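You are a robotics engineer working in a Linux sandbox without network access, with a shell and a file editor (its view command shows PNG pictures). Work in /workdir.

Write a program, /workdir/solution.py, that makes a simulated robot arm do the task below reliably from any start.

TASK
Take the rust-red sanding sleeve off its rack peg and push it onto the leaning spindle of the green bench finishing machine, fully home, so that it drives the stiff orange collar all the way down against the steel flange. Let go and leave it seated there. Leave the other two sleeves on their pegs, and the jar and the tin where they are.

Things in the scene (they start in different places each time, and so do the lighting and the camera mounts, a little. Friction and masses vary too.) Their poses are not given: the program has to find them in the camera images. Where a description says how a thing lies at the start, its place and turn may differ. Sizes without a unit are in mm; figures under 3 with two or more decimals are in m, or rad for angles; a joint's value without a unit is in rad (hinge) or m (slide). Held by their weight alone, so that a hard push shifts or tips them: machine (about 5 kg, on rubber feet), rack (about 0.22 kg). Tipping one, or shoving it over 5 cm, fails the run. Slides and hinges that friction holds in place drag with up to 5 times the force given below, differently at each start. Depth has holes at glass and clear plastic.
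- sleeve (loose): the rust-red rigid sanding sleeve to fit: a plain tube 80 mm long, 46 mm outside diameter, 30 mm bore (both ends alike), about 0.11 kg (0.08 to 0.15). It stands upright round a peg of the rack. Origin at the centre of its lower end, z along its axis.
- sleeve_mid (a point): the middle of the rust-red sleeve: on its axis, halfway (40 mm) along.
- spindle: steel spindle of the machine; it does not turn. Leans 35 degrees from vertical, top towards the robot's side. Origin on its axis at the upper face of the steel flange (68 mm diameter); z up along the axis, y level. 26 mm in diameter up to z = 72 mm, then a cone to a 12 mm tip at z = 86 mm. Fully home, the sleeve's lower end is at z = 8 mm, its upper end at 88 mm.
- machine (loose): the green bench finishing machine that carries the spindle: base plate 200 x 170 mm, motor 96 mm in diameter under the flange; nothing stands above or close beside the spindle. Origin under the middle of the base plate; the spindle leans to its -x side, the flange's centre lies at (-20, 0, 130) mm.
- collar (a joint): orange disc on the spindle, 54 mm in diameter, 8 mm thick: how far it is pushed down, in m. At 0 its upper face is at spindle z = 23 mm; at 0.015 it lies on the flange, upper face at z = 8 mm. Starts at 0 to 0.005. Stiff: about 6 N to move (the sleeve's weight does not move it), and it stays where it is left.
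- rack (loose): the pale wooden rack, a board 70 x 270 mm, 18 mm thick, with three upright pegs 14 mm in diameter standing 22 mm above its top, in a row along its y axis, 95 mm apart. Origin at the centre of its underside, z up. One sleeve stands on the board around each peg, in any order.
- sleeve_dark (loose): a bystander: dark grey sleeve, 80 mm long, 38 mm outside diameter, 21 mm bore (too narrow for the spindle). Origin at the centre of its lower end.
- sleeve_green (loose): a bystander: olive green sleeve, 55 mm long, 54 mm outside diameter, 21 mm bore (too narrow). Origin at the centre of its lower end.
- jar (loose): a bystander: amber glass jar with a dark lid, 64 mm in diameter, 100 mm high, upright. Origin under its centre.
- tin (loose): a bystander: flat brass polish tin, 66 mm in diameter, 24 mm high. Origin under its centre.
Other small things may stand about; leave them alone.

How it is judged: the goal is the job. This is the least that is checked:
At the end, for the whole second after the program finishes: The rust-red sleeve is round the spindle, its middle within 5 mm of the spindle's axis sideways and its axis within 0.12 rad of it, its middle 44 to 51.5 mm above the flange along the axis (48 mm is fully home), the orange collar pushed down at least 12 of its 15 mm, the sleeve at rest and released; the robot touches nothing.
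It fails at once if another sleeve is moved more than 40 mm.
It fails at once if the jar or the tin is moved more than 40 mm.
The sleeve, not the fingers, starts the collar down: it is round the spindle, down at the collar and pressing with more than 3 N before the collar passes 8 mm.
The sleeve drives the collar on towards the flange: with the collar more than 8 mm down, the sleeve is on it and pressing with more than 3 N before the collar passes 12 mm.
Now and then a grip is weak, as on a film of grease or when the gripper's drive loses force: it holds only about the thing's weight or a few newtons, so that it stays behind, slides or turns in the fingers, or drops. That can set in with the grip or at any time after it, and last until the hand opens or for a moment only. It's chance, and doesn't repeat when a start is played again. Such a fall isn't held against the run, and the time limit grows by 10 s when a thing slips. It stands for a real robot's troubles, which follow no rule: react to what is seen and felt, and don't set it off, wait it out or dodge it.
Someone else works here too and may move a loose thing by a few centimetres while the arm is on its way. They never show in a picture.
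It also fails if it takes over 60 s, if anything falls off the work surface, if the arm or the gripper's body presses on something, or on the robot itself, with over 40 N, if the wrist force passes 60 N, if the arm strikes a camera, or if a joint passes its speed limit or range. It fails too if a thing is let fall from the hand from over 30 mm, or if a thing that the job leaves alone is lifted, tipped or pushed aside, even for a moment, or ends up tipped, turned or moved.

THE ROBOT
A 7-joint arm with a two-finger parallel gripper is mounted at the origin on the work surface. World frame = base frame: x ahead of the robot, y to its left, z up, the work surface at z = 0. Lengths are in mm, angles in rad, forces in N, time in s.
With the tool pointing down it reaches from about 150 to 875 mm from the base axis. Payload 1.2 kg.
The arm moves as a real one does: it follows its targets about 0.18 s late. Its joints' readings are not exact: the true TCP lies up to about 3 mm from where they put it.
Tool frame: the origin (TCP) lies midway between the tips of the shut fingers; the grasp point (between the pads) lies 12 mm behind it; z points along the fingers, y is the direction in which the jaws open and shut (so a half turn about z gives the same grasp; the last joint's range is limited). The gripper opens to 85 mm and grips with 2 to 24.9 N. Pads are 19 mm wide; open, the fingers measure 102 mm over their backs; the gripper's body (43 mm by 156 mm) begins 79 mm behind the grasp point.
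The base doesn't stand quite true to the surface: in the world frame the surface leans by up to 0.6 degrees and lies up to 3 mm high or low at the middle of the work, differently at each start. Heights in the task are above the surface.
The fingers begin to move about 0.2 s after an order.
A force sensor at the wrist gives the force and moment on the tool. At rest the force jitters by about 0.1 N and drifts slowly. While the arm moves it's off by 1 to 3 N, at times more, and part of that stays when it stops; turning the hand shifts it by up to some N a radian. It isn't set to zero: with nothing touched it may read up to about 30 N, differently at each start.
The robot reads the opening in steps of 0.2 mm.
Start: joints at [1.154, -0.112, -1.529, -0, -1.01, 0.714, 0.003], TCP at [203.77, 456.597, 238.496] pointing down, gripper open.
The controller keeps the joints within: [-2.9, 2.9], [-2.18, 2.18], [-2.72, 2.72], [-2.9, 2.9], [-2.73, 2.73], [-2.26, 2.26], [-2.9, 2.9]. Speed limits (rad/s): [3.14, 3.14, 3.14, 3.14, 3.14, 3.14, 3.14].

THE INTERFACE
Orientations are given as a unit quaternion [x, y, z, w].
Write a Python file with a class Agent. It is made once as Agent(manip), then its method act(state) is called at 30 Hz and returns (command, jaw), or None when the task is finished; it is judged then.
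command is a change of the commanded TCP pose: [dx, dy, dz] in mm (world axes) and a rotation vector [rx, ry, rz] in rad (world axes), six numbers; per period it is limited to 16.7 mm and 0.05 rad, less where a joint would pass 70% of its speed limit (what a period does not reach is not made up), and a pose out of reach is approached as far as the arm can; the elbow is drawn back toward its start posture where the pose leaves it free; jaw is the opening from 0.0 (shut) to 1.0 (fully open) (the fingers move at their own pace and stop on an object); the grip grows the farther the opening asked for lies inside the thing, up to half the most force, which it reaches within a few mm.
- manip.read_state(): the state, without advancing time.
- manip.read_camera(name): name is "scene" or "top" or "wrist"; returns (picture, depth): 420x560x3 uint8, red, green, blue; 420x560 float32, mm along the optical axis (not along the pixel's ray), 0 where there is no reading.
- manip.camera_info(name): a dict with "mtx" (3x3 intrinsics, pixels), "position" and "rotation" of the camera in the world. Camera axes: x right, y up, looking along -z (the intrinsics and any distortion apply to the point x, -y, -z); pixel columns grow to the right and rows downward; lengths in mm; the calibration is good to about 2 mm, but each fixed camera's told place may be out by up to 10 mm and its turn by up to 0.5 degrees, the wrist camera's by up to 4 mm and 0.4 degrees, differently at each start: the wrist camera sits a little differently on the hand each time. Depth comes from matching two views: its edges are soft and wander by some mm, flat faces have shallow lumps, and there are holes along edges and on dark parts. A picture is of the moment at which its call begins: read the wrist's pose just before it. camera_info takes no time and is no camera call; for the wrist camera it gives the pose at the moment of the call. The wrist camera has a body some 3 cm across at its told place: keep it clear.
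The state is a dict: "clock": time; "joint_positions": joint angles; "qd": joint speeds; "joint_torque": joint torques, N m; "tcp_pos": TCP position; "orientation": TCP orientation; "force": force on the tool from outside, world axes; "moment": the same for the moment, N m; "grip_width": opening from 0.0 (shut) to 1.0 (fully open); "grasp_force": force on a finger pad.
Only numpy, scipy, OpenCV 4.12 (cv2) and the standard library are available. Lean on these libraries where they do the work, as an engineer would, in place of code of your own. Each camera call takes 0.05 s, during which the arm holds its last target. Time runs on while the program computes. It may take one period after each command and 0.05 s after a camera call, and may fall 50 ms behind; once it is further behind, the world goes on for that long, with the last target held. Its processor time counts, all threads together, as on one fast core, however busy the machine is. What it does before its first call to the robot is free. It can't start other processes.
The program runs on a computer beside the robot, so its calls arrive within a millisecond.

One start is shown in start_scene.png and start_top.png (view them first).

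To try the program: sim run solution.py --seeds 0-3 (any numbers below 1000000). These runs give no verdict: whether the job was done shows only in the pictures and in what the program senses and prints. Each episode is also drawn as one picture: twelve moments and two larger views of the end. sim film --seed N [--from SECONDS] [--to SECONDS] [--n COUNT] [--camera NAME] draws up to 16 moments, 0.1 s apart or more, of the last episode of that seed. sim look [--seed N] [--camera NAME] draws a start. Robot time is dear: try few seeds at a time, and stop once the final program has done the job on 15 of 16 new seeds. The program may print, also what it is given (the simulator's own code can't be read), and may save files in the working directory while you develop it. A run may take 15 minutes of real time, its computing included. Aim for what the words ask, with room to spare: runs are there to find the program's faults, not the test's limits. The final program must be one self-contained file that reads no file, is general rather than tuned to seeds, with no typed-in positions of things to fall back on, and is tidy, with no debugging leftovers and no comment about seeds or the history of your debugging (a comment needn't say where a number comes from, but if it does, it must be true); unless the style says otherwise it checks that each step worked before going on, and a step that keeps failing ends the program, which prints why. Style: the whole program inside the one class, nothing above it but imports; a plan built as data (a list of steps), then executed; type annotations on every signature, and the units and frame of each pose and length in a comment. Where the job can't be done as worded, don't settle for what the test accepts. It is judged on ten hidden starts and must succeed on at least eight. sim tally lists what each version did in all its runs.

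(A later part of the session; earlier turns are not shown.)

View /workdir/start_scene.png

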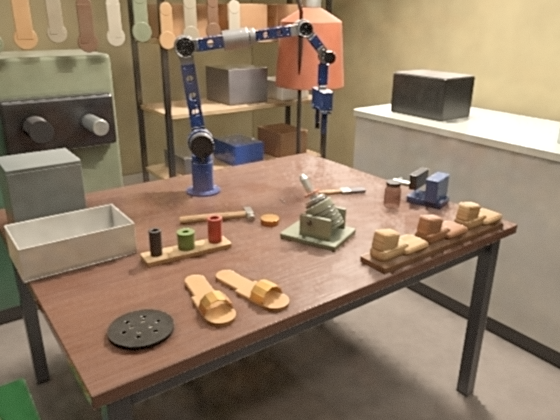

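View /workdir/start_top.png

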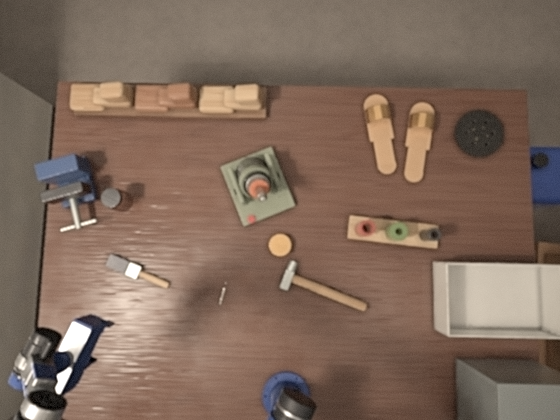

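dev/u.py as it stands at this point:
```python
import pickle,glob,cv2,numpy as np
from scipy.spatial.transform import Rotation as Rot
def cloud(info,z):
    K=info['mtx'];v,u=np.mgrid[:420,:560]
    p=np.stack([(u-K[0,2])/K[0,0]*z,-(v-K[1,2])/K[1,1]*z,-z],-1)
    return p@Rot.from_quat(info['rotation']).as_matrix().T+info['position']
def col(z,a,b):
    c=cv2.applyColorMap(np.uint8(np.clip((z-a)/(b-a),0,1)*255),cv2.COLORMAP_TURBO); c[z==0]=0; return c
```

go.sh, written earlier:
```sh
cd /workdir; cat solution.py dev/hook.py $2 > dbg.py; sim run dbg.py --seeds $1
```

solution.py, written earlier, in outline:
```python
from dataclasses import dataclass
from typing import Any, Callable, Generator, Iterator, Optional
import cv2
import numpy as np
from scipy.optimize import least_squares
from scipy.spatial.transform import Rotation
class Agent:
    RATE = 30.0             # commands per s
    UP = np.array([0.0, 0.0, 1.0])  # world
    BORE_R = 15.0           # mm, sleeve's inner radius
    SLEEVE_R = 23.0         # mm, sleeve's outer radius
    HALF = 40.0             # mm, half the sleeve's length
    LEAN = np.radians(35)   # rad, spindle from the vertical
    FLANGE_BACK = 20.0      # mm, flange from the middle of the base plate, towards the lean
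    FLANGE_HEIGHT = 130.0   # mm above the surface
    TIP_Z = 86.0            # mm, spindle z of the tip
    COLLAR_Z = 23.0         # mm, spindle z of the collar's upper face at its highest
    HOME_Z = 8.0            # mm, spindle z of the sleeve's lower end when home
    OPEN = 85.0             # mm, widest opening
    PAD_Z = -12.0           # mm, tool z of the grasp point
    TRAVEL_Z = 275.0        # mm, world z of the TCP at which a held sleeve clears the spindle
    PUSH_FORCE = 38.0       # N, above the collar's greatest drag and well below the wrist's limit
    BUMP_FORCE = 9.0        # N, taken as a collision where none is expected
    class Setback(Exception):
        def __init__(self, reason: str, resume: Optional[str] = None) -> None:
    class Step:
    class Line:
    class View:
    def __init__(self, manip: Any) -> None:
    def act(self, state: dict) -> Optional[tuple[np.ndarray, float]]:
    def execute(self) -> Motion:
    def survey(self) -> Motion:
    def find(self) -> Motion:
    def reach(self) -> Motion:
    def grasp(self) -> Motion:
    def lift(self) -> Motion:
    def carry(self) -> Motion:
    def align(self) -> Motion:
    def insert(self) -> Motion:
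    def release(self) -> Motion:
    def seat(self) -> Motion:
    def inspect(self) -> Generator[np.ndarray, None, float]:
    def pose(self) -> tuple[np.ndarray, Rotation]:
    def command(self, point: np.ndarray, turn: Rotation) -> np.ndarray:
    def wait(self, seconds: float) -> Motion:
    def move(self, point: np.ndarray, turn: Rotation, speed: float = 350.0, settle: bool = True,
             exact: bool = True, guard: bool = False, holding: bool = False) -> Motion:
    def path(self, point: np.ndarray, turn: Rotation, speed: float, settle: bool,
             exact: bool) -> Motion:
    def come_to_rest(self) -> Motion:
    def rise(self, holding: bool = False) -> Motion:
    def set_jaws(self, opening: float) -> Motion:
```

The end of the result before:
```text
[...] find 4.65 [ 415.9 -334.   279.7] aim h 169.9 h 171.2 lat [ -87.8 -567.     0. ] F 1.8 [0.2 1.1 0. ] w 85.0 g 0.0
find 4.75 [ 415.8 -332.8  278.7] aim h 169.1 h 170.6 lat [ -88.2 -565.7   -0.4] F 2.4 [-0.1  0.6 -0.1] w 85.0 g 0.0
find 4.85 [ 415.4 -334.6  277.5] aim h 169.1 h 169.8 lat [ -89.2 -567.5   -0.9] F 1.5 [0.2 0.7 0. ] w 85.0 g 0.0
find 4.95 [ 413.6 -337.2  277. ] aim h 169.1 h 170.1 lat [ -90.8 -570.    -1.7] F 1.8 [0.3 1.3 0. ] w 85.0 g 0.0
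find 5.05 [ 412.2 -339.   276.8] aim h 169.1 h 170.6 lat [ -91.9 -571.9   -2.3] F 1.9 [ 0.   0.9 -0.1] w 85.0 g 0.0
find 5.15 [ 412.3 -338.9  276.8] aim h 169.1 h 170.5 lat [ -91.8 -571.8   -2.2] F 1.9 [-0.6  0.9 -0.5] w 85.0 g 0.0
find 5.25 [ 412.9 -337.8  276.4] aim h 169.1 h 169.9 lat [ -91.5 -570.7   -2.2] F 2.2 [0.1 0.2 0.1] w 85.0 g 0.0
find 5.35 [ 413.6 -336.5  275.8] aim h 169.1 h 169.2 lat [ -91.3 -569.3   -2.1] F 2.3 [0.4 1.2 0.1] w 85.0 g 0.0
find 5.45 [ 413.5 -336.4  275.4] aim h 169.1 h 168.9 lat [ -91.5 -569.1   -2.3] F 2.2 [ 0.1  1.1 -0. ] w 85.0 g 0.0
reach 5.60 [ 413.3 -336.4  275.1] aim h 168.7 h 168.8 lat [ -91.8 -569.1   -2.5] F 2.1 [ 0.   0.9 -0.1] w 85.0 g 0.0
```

```bash
cd /workdir; rm dev/r_*; bash dev/go.sh 3-12 | grep -v drawn | sed 's/array//g'
```

```text
seed 3: ran (25.52 s)
  peaks (forces smoothed over 0.04 s; joint_speed as a share of its limit): {'wrist_N': 24.07, 'joint_speed': 0.31}; upsets: ['machine was moved 25 mm at 13.5 s']
  printed:
    id 4327
    > survey 0.0
      shift [0.62 1.83 1.81]
    > find 0.1
      sleeve (([ 456.82, -170.18,   55.54]), ([-0.01, -0.  ,  1.  ])) 0.02
    > reach 4.8
      sleeve (([ 457.07, -170.94,   55.53]), ([-0.01, -0.01,  1.  ])) 0.02
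    > grasp 6.7
      sleeve (([ 457.22, -171.73,   55.55]), ([-0.01, -0.01,  1.  ])) 0.02
    > lift 8.8
      held [ -0.62   0.2  -10.66] [-0.2   0.29] 45.1 12.4
      held [ -0.58   0.01 -10.64] [-0.14  0.09] 45.1 12.4
    > carry 10.5
    > align 13.1
      held [ -0.61  -0.03 -10.79] [-0.36  0.64] 45.1 12.4
      spindle [580.36 108.24 129.89] 13.5 0.06
      held [ -0.5   -0.05 -10.73] [-0.14  0.36] 45.1 12.4
      spindle [568.03 129.82 130.17] 13.6 0.06
    14.8 s, align: the machine has been moved
    > carry 14.8
    > align 16.1
      held [ -0.58   0.01 -10.78] [-0.19  0.38] 45.1 12.4
      spindle [567.65 129.95 129.97] 13.4 0.06
      held [ -0.52  -0.08 -10.73] [-0.02  0.26] 45.1 12.4
      spindle [567.93 130.07 129.9 ] 13.3 0.06
    > insert 17.4
      push to 27.3 thrust max 0.8 end -0.2 side 1.5 t 1.9
      push to 5.8 thrust max 24.7 end 23.0 side 5.5 t 2.4
    > release 22.1
    > seat 23.5
      sleeve (([539.28, 123.37, 167.98]), ([-0.57, -0.13,  0.81])) 0.02
      spindle [567.79 129.41 129.83] 13.7 0.07
      gap -0.04
    Done: the sleeve is seated and the hand is clear.
seed 4: stopped at 33.15 s: the program stopped with an error, or used up its computing time (33.15 s)
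  peaks (forces smoothed over 0.04 s; joint_speed as a share of its limit): {'wrist_N': 29.07, 'joint_speed': 0.4}
  printed:
    Traceback (most recent call last):
      File "/workdir/dbg.py", line 724, in act
        _pk.dump(([(a,b,c,d and (d.point,d.axis)) for a,b,c,d in s.L],s.V),open('/workdir/dev/r_%s.pkl'%s.id,'wb'))
        ~~~~~~~~^^^^^^^^^^^^^^^^^^^^^^^^^^^^^^^^^^^^^^^^^^^^^^^^^^^^^^^^^^^^^^^^^^^^^^^^^^^^^^^^^^^^^^^^^^^^^^^^^^^
    OSError: [Errno 27] File too large
    id 10738
    > survey 0.0
      shift [ 1.07  1.87 -2.16]
    > find 0.1
      sleeve (([591.62, -96.94,  61.41]), ([ 0., -0.,  1.])) 0.02
    > reach 5.0
      sleeve (([592.9 , -98.47,  61.36]), ([-0., -0.,  1.])) 0.02
    > grasp 6.8
      sleeve (([593.02, -98.44,  61.16]), ([ 0.  , -0.01,  1.  ])) 0.02
    > lift 8.9
      held [ -0.36   0.06 -10.67] [-0.01  0.28] 45.7 12.4
      held [ -0.49  -0.01 -10.7 ] [-0.24  0.01] 45.7 12.4
    > carry 10.6
    10.9 s, carry: the sleeve has dropped
    > find 10.9
      sleeve None 0.01
    14.2 s, find: the sleeve is not to be seen
    > find 14.2
      sleeve (([592.98, -93.41,  61.4 ]), ([ 0., -0.,  1.])) 0.02
    > reach 16.1
      sleeve (([593.75, -94.52,  61.38]), ([ 0., -0.,  1.])) 0.02
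    > grasp 17.9
      sleeve (([594.11, -94.81,  61.15]), ([-0.  , -0.01,  1.  ])) 0.02
    > lift 20.0
      held [ -0.51   0.04 -10.7 ] [-0.24  0.34] 44.9 12.4
      held [ -0.5   -0.01 -10.7 ] [-0.17  0.26] 44.9 12.4
    > carry 21.7
    > align 24.5
      held [ -0.26   0.08 -10.98] [0.1  0.19] 44.9 12.5
      spindle [598.03 147.11 132.88] -5.3 0.06
      held [ -0.22  -0.12 -10.94] [0.1  0.02] 44.9 12.5
      spindle [598.18 146.98 132.76] -5.3 0.04
    > insert 25.8
      push to 27.9 thrust max 1.0 end 0.2 side 2.1 t 1.8
      push to 5.9 thrust max 29.5 end 26.0 side 6.4 t 2.6
    > release 30.9
    > seat 32.2
      sleeve (([569.17, 149.74, 171.39]), ([-0.56,  0.06,  0.82])) 0.03
      spindle [597.64 147.26 132.47] -5.4 0.08
      gap 0.28
    Done: the sleeve is seated and the hand is clear.
seed 5: ran (22.02 s)
  peaks (forces smoothed over 0.04 s; joint_speed as a share of its limit): {'wrist_N': 6.81, 'joint_speed': 0.36}
  printed:
    id 2137
    > survey 0.0
      shift [ 2.95  2.87 -1.49]
    > find 0.1
      sleeve (([ 471.27, -150.68,   56.22]), ([-0.  , -0.01,  1.  ])) 0.02
    > reach 4.6
      sleeve (([ 471.64, -151.23,   56.54]), ([-0.  , -0.01,  1.  ])) 0.02
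    > grasp 6.4
      sleeve (([ 471.78, -151.12,   56.7 ]), ([-0.  , -0.01,  1.  ])) 0.02
    > lift 8.5
      held [ -0.26  -0.03 -10.78] [-0.   -0.11] 44.9 12.4
      held [ -0.4    0.03 -10.8 ] [-0.14  0.06] 44.9 12.4
    > carry 10.2
    > align 13.1
      held [ -0.36  -0.01 -10.87] [-0.22 -0.01] 44.9 12.5
      spindle [608.64 159.37 131.01] 2.8 0.07
      held [ -0.35   0.04 -10.79] [-0.07  0.03] 44.9 12.5
      spindle [608.98 159.93 131.24] 2.7 0.06
    > insert 15.0
      push to 27.2 thrust max 1.0 end 0.1 side 1.3 t 1.9
      push to 5.6 thrust max 7.7 end 7.3 side 1.3 t 1.7
    > release 18.6
    > seat 20.0
      sleeve (([580.1 , 158.52, 170.06]), ([-0.58, -0.03,  0.81])) 0.01
      spindle [608.55 160.14 131.12] 2.6 0.06
      gap 0.25
    Done: the sleeve is seated and the hand is clear.
seed 6: ran (23.25 s)
  peaks (forces smoothed over 0.04 s; joint_speed as a share of its limit): {'wrist_N': 25.7, 'joint_speed': 0.36}
  printed:
    id 4835
    > survey 0.0
      shift [0.52 3.09 3.81]
    > find 0.1
      sleeve (([671.48, -30.13,  60.77]), ([ 0.01, -0.01,  1.  ])) 0.03
    > reach 4.8
      sleeve (([672.6 , -30.95,  60.39]), ([ 0.01, -0.01,  1.  ])) 0.02
    > grasp 6.6
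      sleeve (([672.9 , -31.21,  59.92]), ([ 0.01, -0.01,  1.  ])) 0.02
    > lift 8.7
      held [ -0.64   0.12 -10.83] [ 0.18 -0.54] 46.4 12.4
      held [ -0.68  -0.06 -10.77] [ 0.08 -0.64] 46.4 12.4
    > carry 10.4
    > align 13.5
      held [ -0.55  -0.06 -11.05] [ 0.23 -0.39] 46.4 12.4
      spindle [539.06 234.38 133.9 ] 5.7 0.06
      held [ -0.63  -0.04 -11.08] [ 0.12 -0.31] 46.4 12.4
      spindle [539.48 234.68 133.82] 5.9 0.07
    > insert 14.8
      push to 27.9 thrust max 0.9 end -0.7 side 1.4 t 1.8
      push to 5.9 thrust max 26.1 end 25.4 side 5.3 t 2.5
    > release 19.8
    > seat 21.2
      sleeve (([511.  , 233.29, 172.58]), ([-0.57, -0.07,  0.82])) 0.02
      spindle [539.12 234.37 133.52] 5.9 0.07
      gap 0.10
    Done: the sleeve is seated and the hand is clear.
seed 7: ran (25.6 s, 0.05 s of it while the program computed)
  peaks (forces smoothed over 0.04 s; joint_speed as a share of its limit): {'wrist_N': 26.36, 'joint_speed': 0.33}
  printed:
    id 2563
    > survey 0.0
      shift [0.2  0.62 1.72]
    > find 0.1
      sleeve (([ 495.88, -255.39,   57.27]), ([-0.01, -0.01,  1.  ])) 0.02
    > reach 5.6
      sleeve (([ 497.13, -255.54,   57.41]), ([-0.01, -0.01,  1.  ])) 0.02
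    > grasp 7.5
      sleeve (([ 497.26, -256.09,   57.48]), ([-0.  , -0.01,  1.  ])) 0.02
    > lift 9.6
      held [ -0.77  -0.18 -10.74] [ 0.15 -0.38] 45.1 12.4
      held [ -0.76  -0.15 -10.74] [ 0.25 -0.37] 45.1 12.4
    > carry 11.3
    > align 15.0
      held [ -0.66  -0.15 -10.75] [ 0.18 -0.31] 45.1 12.4
      spindle [625.46 266.7  133.61] 0.5 0.05
      held [ -0.63  -0.2  -10.82] [ 0.18 -0.27] 45.1 12.4
      spindle [625.71 266.65 133.77] 0.4 0.07
    > insert 17.2
      push to 27.2 thrust max 1.2 end -0.0 side 1.6 t 1.9
      push to 6.0 thrust max 26.8 end 23.9 side 4.6 t 2.5
    > release 22.2
    > seat 23.5
      sleeve (([596.51, 266.31, 172.39]), ([-0.57, -0.  ,  0.82])) 0.02
      spindle [625.39 266.44 133.62] 0.6 0.08
      gap 0.32
    Done: the sleeve is seated and the hand is clear.
seed 8: ran (23.75 s)
  peaks (forces smoothed over 0.04 s; joint_speed as a share of its limit): {'wrist_N': 23.81, 'joint_speed': 0.27}
  printed:
    id 171
    > survey 0.0
      shift [-0.45  0.19  1.73]
    > find 0.1
      sleeve (([ 574.11, -212.01,   58.91]), ([ 0., -0.,  1.])) 0.03
    > reach 5.2
      sleeve (([ 574.67, -212.65,   58.63]), ([ 0.01, -0.  ,  1.  ])) 0.02
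    > grasp 7.0
      sleeve (([ 575.08, -212.75,   58.44]), ([ 0., -0.,  1.])) 0.02
    > lift 9.1
      held [ -0.68  -0.39 -10.61] [-0.24 -0.17] 44.9 12.5
      held [ -0.6   -0.47 -10.62] [-0.13 -0.43] 44.9 12.5
    > carry 10.8
    > align 14.6
      held [ -0.55  -0.43 -10.79] [-0.15 -0.19] 44.9 12.4
      spindle [617.42 150.59 131.15] 20.7 0.06
      held [ -0.6   -0.41 -10.81] [-0.15 -0.23] 44.9 12.4
      spindle [617.52 150.65 130.74] 20.7 0.09
    > insert 15.8
      push to 27.3 thrust max 1.1 end -0.6 side 1.4 t 1.9
      push to 6.0 thrust max 25.5 end 24.4 side 3.8 t 2.2
    > release 20.4
    > seat 21.7
      sleeve (([591.02, 139.48, 169.35]), ([-0.53, -0.2 ,  0.82])) 0.02
      spindle [617.15 151.01 130.67] 20.4 0.09
      gap 0.04
    Done: the sleeve is seated and the hand is clear.
seed 9: ran (24.97 s, 0.05 s of it while the program computed)
  peaks (forces smoothed over 0.04 s; joint_speed as a share of its limit): {'wrist_N': 24.87, 'joint_speed': 0.28}
  printed:
    id 4793
    > survey 0.0
      shift [0.41 3.25 1.69]
    > find 0.1
      sleeve (([ 658.03, -252.7 ,   58.39]), ([-0.01,  0.  ,  1.  ])) 0.03
    > reach 5.5
      sleeve (([ 657.53, -252.53,   58.34]), ([0.  , 0.01, 1.  ])) 0.02
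    > grasp 7.3
      sleeve (([ 657.51, -252.39,   58.21]), ([-0.,  0.,  1.])) 0.02
    > lift 9.4
      held [ -0.72   0.02 -11.09] [ 0.61 -0.27] 46.4 12.4
      held [ -0.83  -0.02 -11.04] [ 0.42 -0.22] 46.4 12.4
    > carry 11.2
    > align 15.1
      held [ -0.71  -0.26 -11.3 ] [ 0.49 -0.22] 46.4 12.4
      spindle [557.41 192.03 130.98] 20.4 0.06
      held [ -0.69  -0.16 -11.36] [ 0.66 -0.11] 46.4 12.4
      spindle [557.55 192.08 130.47] 20.3 0.09
    > insert 16.4
      push to 27.2 thrust max 0.8 end 0.1 side 1.2 t 1.9
      push to 5.9 thrust max 26.0 end 23.7 side 5.5 t 2.6
    > release 21.5
    > seat 22.9
      sleeve (([530.36, 182.14, 168.98]), ([-0.53, -0.2 ,  0.82])) 0.02
      spindle [557.35 192.49 130.46] 20.2 0.08
      gap 0.14
    Done: the sleeve is seated and the hand is clear.
seed 10: stopped at 46.97 s: the program stopped with an error, or used up its computing time (46.97 s)
  peaks (forces smoothed over 0.04 s; joint_speed as a share of its limit): {'wrist_N': 26.09, 'joint_speed': 0.46}
  printed:
    Traceback (most recent call last):
      File "/workdir/dbg.py", line 724, in act
        _pk.dump(([(a,b,c,d and (d.point,d.axis)) for a,b,c,d in s.L],s.V),open('/workdir/dev/r_%s.pkl'%s.id,'wb'))
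        ~~~~~~~~^^^^^^^^^^^^^^^^^^^^^^^^^^^^^^^^^^^^^^^^^^^^^^^^^^^^^^^^^^^^^^^^^^^^^^^^^^^^^^^^^^^^^^^^^^^^^^^^^^^
    OSError: [Errno 27] File too large
    id 3054
    > survey 0.0
      shift [-1.94 -0.88 -1.43]
    > find 0.1
      sleeve (([ 452.6 , -237.34,   60.35]), ([ 0.  , -0.01,  1.  ])) 0.03
    > reach 4.6
      sleeve (([ 453.13, -238.17,   60.29]), ([-0.  , -0.01,  1.  ])) 0.02
    > grasp 6.4
      sleeve (([ 452.68, -238.92,   60.  ]), ([ 0.01, -0.  ,  1.  ])) 0.02
    > lift 8.5
      held [ -0.18   0.07 -36.31] [-1.21 -4.  ] 45.9 12.4
    10.3 s, lift: the sleeve slid 26 mm in the fingers
    > find 10.3
      sleeve (([ 453.27, -237.19,   60.21]), ([-0.  , -0.02,  1.  ])) 0.04
    > reach 13.1
      sleeve (([ 453.46, -238.24,   60.28]), ([-0.  , -0.01,  1.  ])) 0.02
    > grasp 14.6
      sleeve (([ 452.96, -238.84,   60.06]), ([0.01, 0.  , 1.  ])) 0.02
    > lift 16.6
      held [  0.02   0.25 -37.82] [-1.52 -3.72] 45.9 12.4
    18.4 s, lift: the sleeve slid 27 mm in the fingers
    > find 18.4
      sleeve (([ 453.31, -237.6 ,   60.25]), ([ 0.  , -0.01,  1.  ])) 0.03
    > reach 21.3
      sleeve (([ 453.72, -238.19,   60.29]), ([ 0.  , -0.01,  1.  ])) 0.02
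    > grasp 22.7
      sleeve (([ 453.34, -238.84,   60.09]), ([ 0.01, -0.  ,  1.  ])) 0.02
    > lift 24.8
      held [ -0.03  -0.05 -36.95] [-1.44 -3.86] 45.9 12.4
    26.4 s, lift: the sleeve slid 26 mm in the fingers
    > find 26.4
      sleeve (([ 453.06, -238.23,   60.26]), ([ 0.01, -0.01,  1.  ])) 0.02
    > reach 29.3
      sleeve (([ 453.85, -238.17,   60.24]), ([ 0.01, -0.01,  1.  ])) 0.02
    > grasp 30.7
      sleeve (([ 453.57, -238.88,   59.96]), ([0.01, 0.  , 1.  ])) 0.02
    > lift 32.8
      held [ -0.61  -0.34 -10.93] [-0.57  0.05] 45.7 12.4
      held [ -0.53  -0.13 -10.84] [-0.38  0.4 ] 45.7 12.4
    > carry 34.5
    > align 37.7
      held [ -0.51  -0.21 -10.9 ] [-0.31  0.27] 45.7 12.4
      spindle [515.28  92.88 133.14] -2.5 0.09
      held [ -0.41  -0.27 -11.02] [-0.25  0.17] 45.7 12.4
      spindle [515.52  93.26 133.1 ] -2.3 0.07
    > insert 39.5
      push to 27.7 thrust max 1.0 end -0.2 side 1.3 t 1.9
      push to 5.8 thrust max 26.8 end 26.8 side 5.9 t 2.6
    > release 44.8
    > seat 46.1
      sleeve (([486.32,  95.16, 171.63]), ([-0.57,  0.02,  0.82])) 0.17
      spindle [515.01  93.12 132.87] -2.4 0.08
      gap 0.24
    Done: the sleeve is seated and the hand is clear.
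seed 11: ran (23.95 s)
  peaks (forces smoothed over 0.04 s; joint_speed as a share of its limit): {'wrist_N': 24.84, 'joint_speed': 0.6}
  printed:
    id 7172
    > survey 0.0
      shift [-2.59  3.03 -0.12]
    > find 0.1
      sleeve (([ 390.97, -314.09,   56.75]), ([-0.  ,  0.01,  1.  ])) 0.02
    > reach 5.3
      sleeve (([ 392.45, -314.08,   56.53]), ([-0.01,  0.01,  1.  ])) 0.02
    > grasp 6.7
      sleeve (([ 392.45, -313.89,   56.36]), ([-0.  ,  0.01,  1.  ])) 0.02
    > lift 8.8
      held [ 0.25  0.02 -9.73] [-0.08  0.05] 45.5 12.4
      held [ 0.39  0.18 -9.72] [0.13 0.27] 45.5 12.4
    > carry 10.5
    > align 14.1
      held [ 0.43 -0.04 -9.9 ] [0.15 0.07] 45.5 12.4
      spindle [489.33  66.95 127.49] -8.2 0.07
      held [ 0.43 -0.02 -9.85] [0.23 0.15] 45.5 12.4
      spindle [490.23  68.38 127.72] -8.5 0.08
    > insert 15.8
      push to 27.9 thrust max 1.2 end 0.4 side 1.2 t 1.9
      push to 6.0 thrust max 25.4 end 23.8 side 5.7 t 2.3
    > release 20.6
    > seat 21.9
      sleeve (([461.3 ,  71.93, 165.9 ]), ([-0.57,  0.09,  0.82])) 0.12
      spindle [489.67  67.96 127.59] -8.2 0.07
      gap -0.19
    Done: the sleeve is seated and the hand is clear.
seed 12: ran (24.72 s)
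  peaks (forces smoothed over 0.04 s; joint_speed as a share of its limit): {'wrist_N': 28.75, 'joint_speed': 0.36}
  printed:
    id 3687
    > survey 0.0
      shift [1.45 1.56 2.17]
    > find 0.1
      sleeve (([ 460.41, -166.42,   60.43]), ([-0.01, -0.  ,  1.  ])) 0.02
    > reach 4.0
      sleeve (([ 460.69, -168.  ,   61.04]), ([-0.01,  0.  ,  1.  ])) 0.02
    > grasp 5.8
      sleeve (([ 460.67, -168.12,   61.18]), ([-0.01, -0.  ,  1.  ])) 0.02
    > lift 7.9
      held [ -0.24   0.03 -10.75] [-0.01 -0.06] 46.6 12.4
      held [ -0.32   0.18 -10.75] [-0.06  0.24] 46.6 12.4
    > carry 9.6
    > align 14.0
      held [ -0.22  -0.01 -10.81] [ 0.05 -0.15] 46.6 12.4
      spindle [571.64 324.48 130.4 ] -2.1 0.05
      held [ -0.2    0.04 -10.77] [0.03 0.03] 46.6 12.4
      spindle [571.63 324.66 130.53] -1.9 0.06
    > insert 15.5
      push to 27.9 thrust max 0.9 end 0.2 side 1.3 t 1.8
      push to 5.9 thrust max 29.3 end 28.3 side 6.4 t 3.0
    > release 21.1
    > seat 22.4
      sleeve (([542.36, 326.36, 168.99]), ([-0.58,  0.03,  0.82])) 0.02
      spindle [571.41 324.63 130.53] -1.8 0.08
      gap 0.19
    Done: the sleeve is seated and the hand is clear.
10 run
```

```bash
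cd /workdir; python3 - <<'E'
s=open('dev/hook.py').read()
s=s.replace("],s.V),open('/workdir/dev/r_%s.pkl'%s.id,'wb'))","],len(s.V)),open('/workdir/dev/r_%s.pkl'%s.id,'wb'))\n            for i,v in enumerate(s.V): _pk.dump(v,open('/workdir/dev/v_%s_%d.pkl'%(s.id,i),'wb'))")
open('dev/hook.py','w').write(s)
E
cat > dev/short.py <<'E'
_B=Agent
class Agent(_B):
    def __init__(s,m):
        super().__init__(m); s.plan=s.plan[:5]; s.plan[4].tries=1
E
rm dev/r_*; bash dev/go.sh 10 dev/short.py | sed 's/array//g'; ls dev; sim film --seed 4 --from 10.4 --to 14 --n 12 --camera wrist
```

```text
seed 10: ran (11.58 s)
  peaks (forces smoothed over 0.04 s; joint_speed as a share of its limit): {'wrist_N': 1.61, 'joint_speed': 0.31}
  printed:
    id 3054
    > survey 0.0
      shift [-1.94 -0.88 -1.43]
    > find 0.1
      sleeve (([ 452.6 , -237.34,   60.35]), ([ 0.  , -0.01,  1.  ])) 0.04
    > reach 4.6
      sleeve (([ 453.13, -238.17,   60.29]), ([-0.  , -0.01,  1.  ])) 0.02
    > grasp 6.4
      sleeve (([ 452.68, -238.92,   60.  ]), ([ 0.01, -0.  ,  1.  ])) 0.02
    > lift 8.5
      held [ -0.18   0.07 -36.31] [-1.21 -4.  ] 45.9 12.4
    10.3 s, lift: the sleeve slid 26 mm in the fingers
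    Giving up: 'lift' keeps failing (the sleeve slid 26 mm in the fingers).
seed 10 drawn, picture: /workdir/pics/film_23_10.png
1 run
a.png
b.png
d_17992167025.pkl
d_17992167028.pkl
d_17992167034.pkl
d_17992167048.pkl
d_17992167126.pkl
d_17992167127.pkl
go.sh
hook.py
p_486331.pkl
p_504115.pkl
p_592212.pkl
r_3054.pkl
short.py
t.py
u.py
v.py
v_3054_0.pkl
v_3054_1.pkl
v_3054_2.pkl
v_3054_3.pkl
v_3054_4.pkl
v_3054_5.pkl
v_3054_6.pkl
w.py
picture: /workdir/pics/part_0_4.png
```

```bash
cd /workdir; cat > dev/lv.py <<'E'
import sys;sys.path.insert(0,'/workdir')
from u import *
from solution import Agent
np.set_printoptions(suppress=True,precision=2,linewidth=200)
def lv(i,k):
    t,n,c,P,hsv,va,eye,tcp,q=pickle.load(open('/workdir/dev/v_%s_%d.pkl'%(i,k),'rb'))
    return Agent.View(P,hsv,va,eye,tcp,Rot.from_quat(q)),t,n
def sheet(i,ks,lim=6):
    a=[]
    for k in ks:
        v,t,n=lv(i,k);im=cv2.cvtColor(v.hsv,cv2.COLOR_HSV2BGR);m=im.copy();m[Agent.reddish(v,lim if n=='wrist' else 8)&v.valid&(v.points[...,2]>12)]=(0,255,0)
        cv2.putText(im,'%s %d'%(t,k),(5,20),0,.7,(255,255,0),2);a.append(np.vstack([im,m]))
    cv2.imwrite('/workdir/dev/a.png',np.hstack(a))
if __name__=='__main__': sheet(sys.argv[1],map(int,sys.argv[2:]))
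E
python3 dev/lv.py 3054 3 5 6
```

View /workdir/dev/a.png

View /workdir/pics/part_0_4.png

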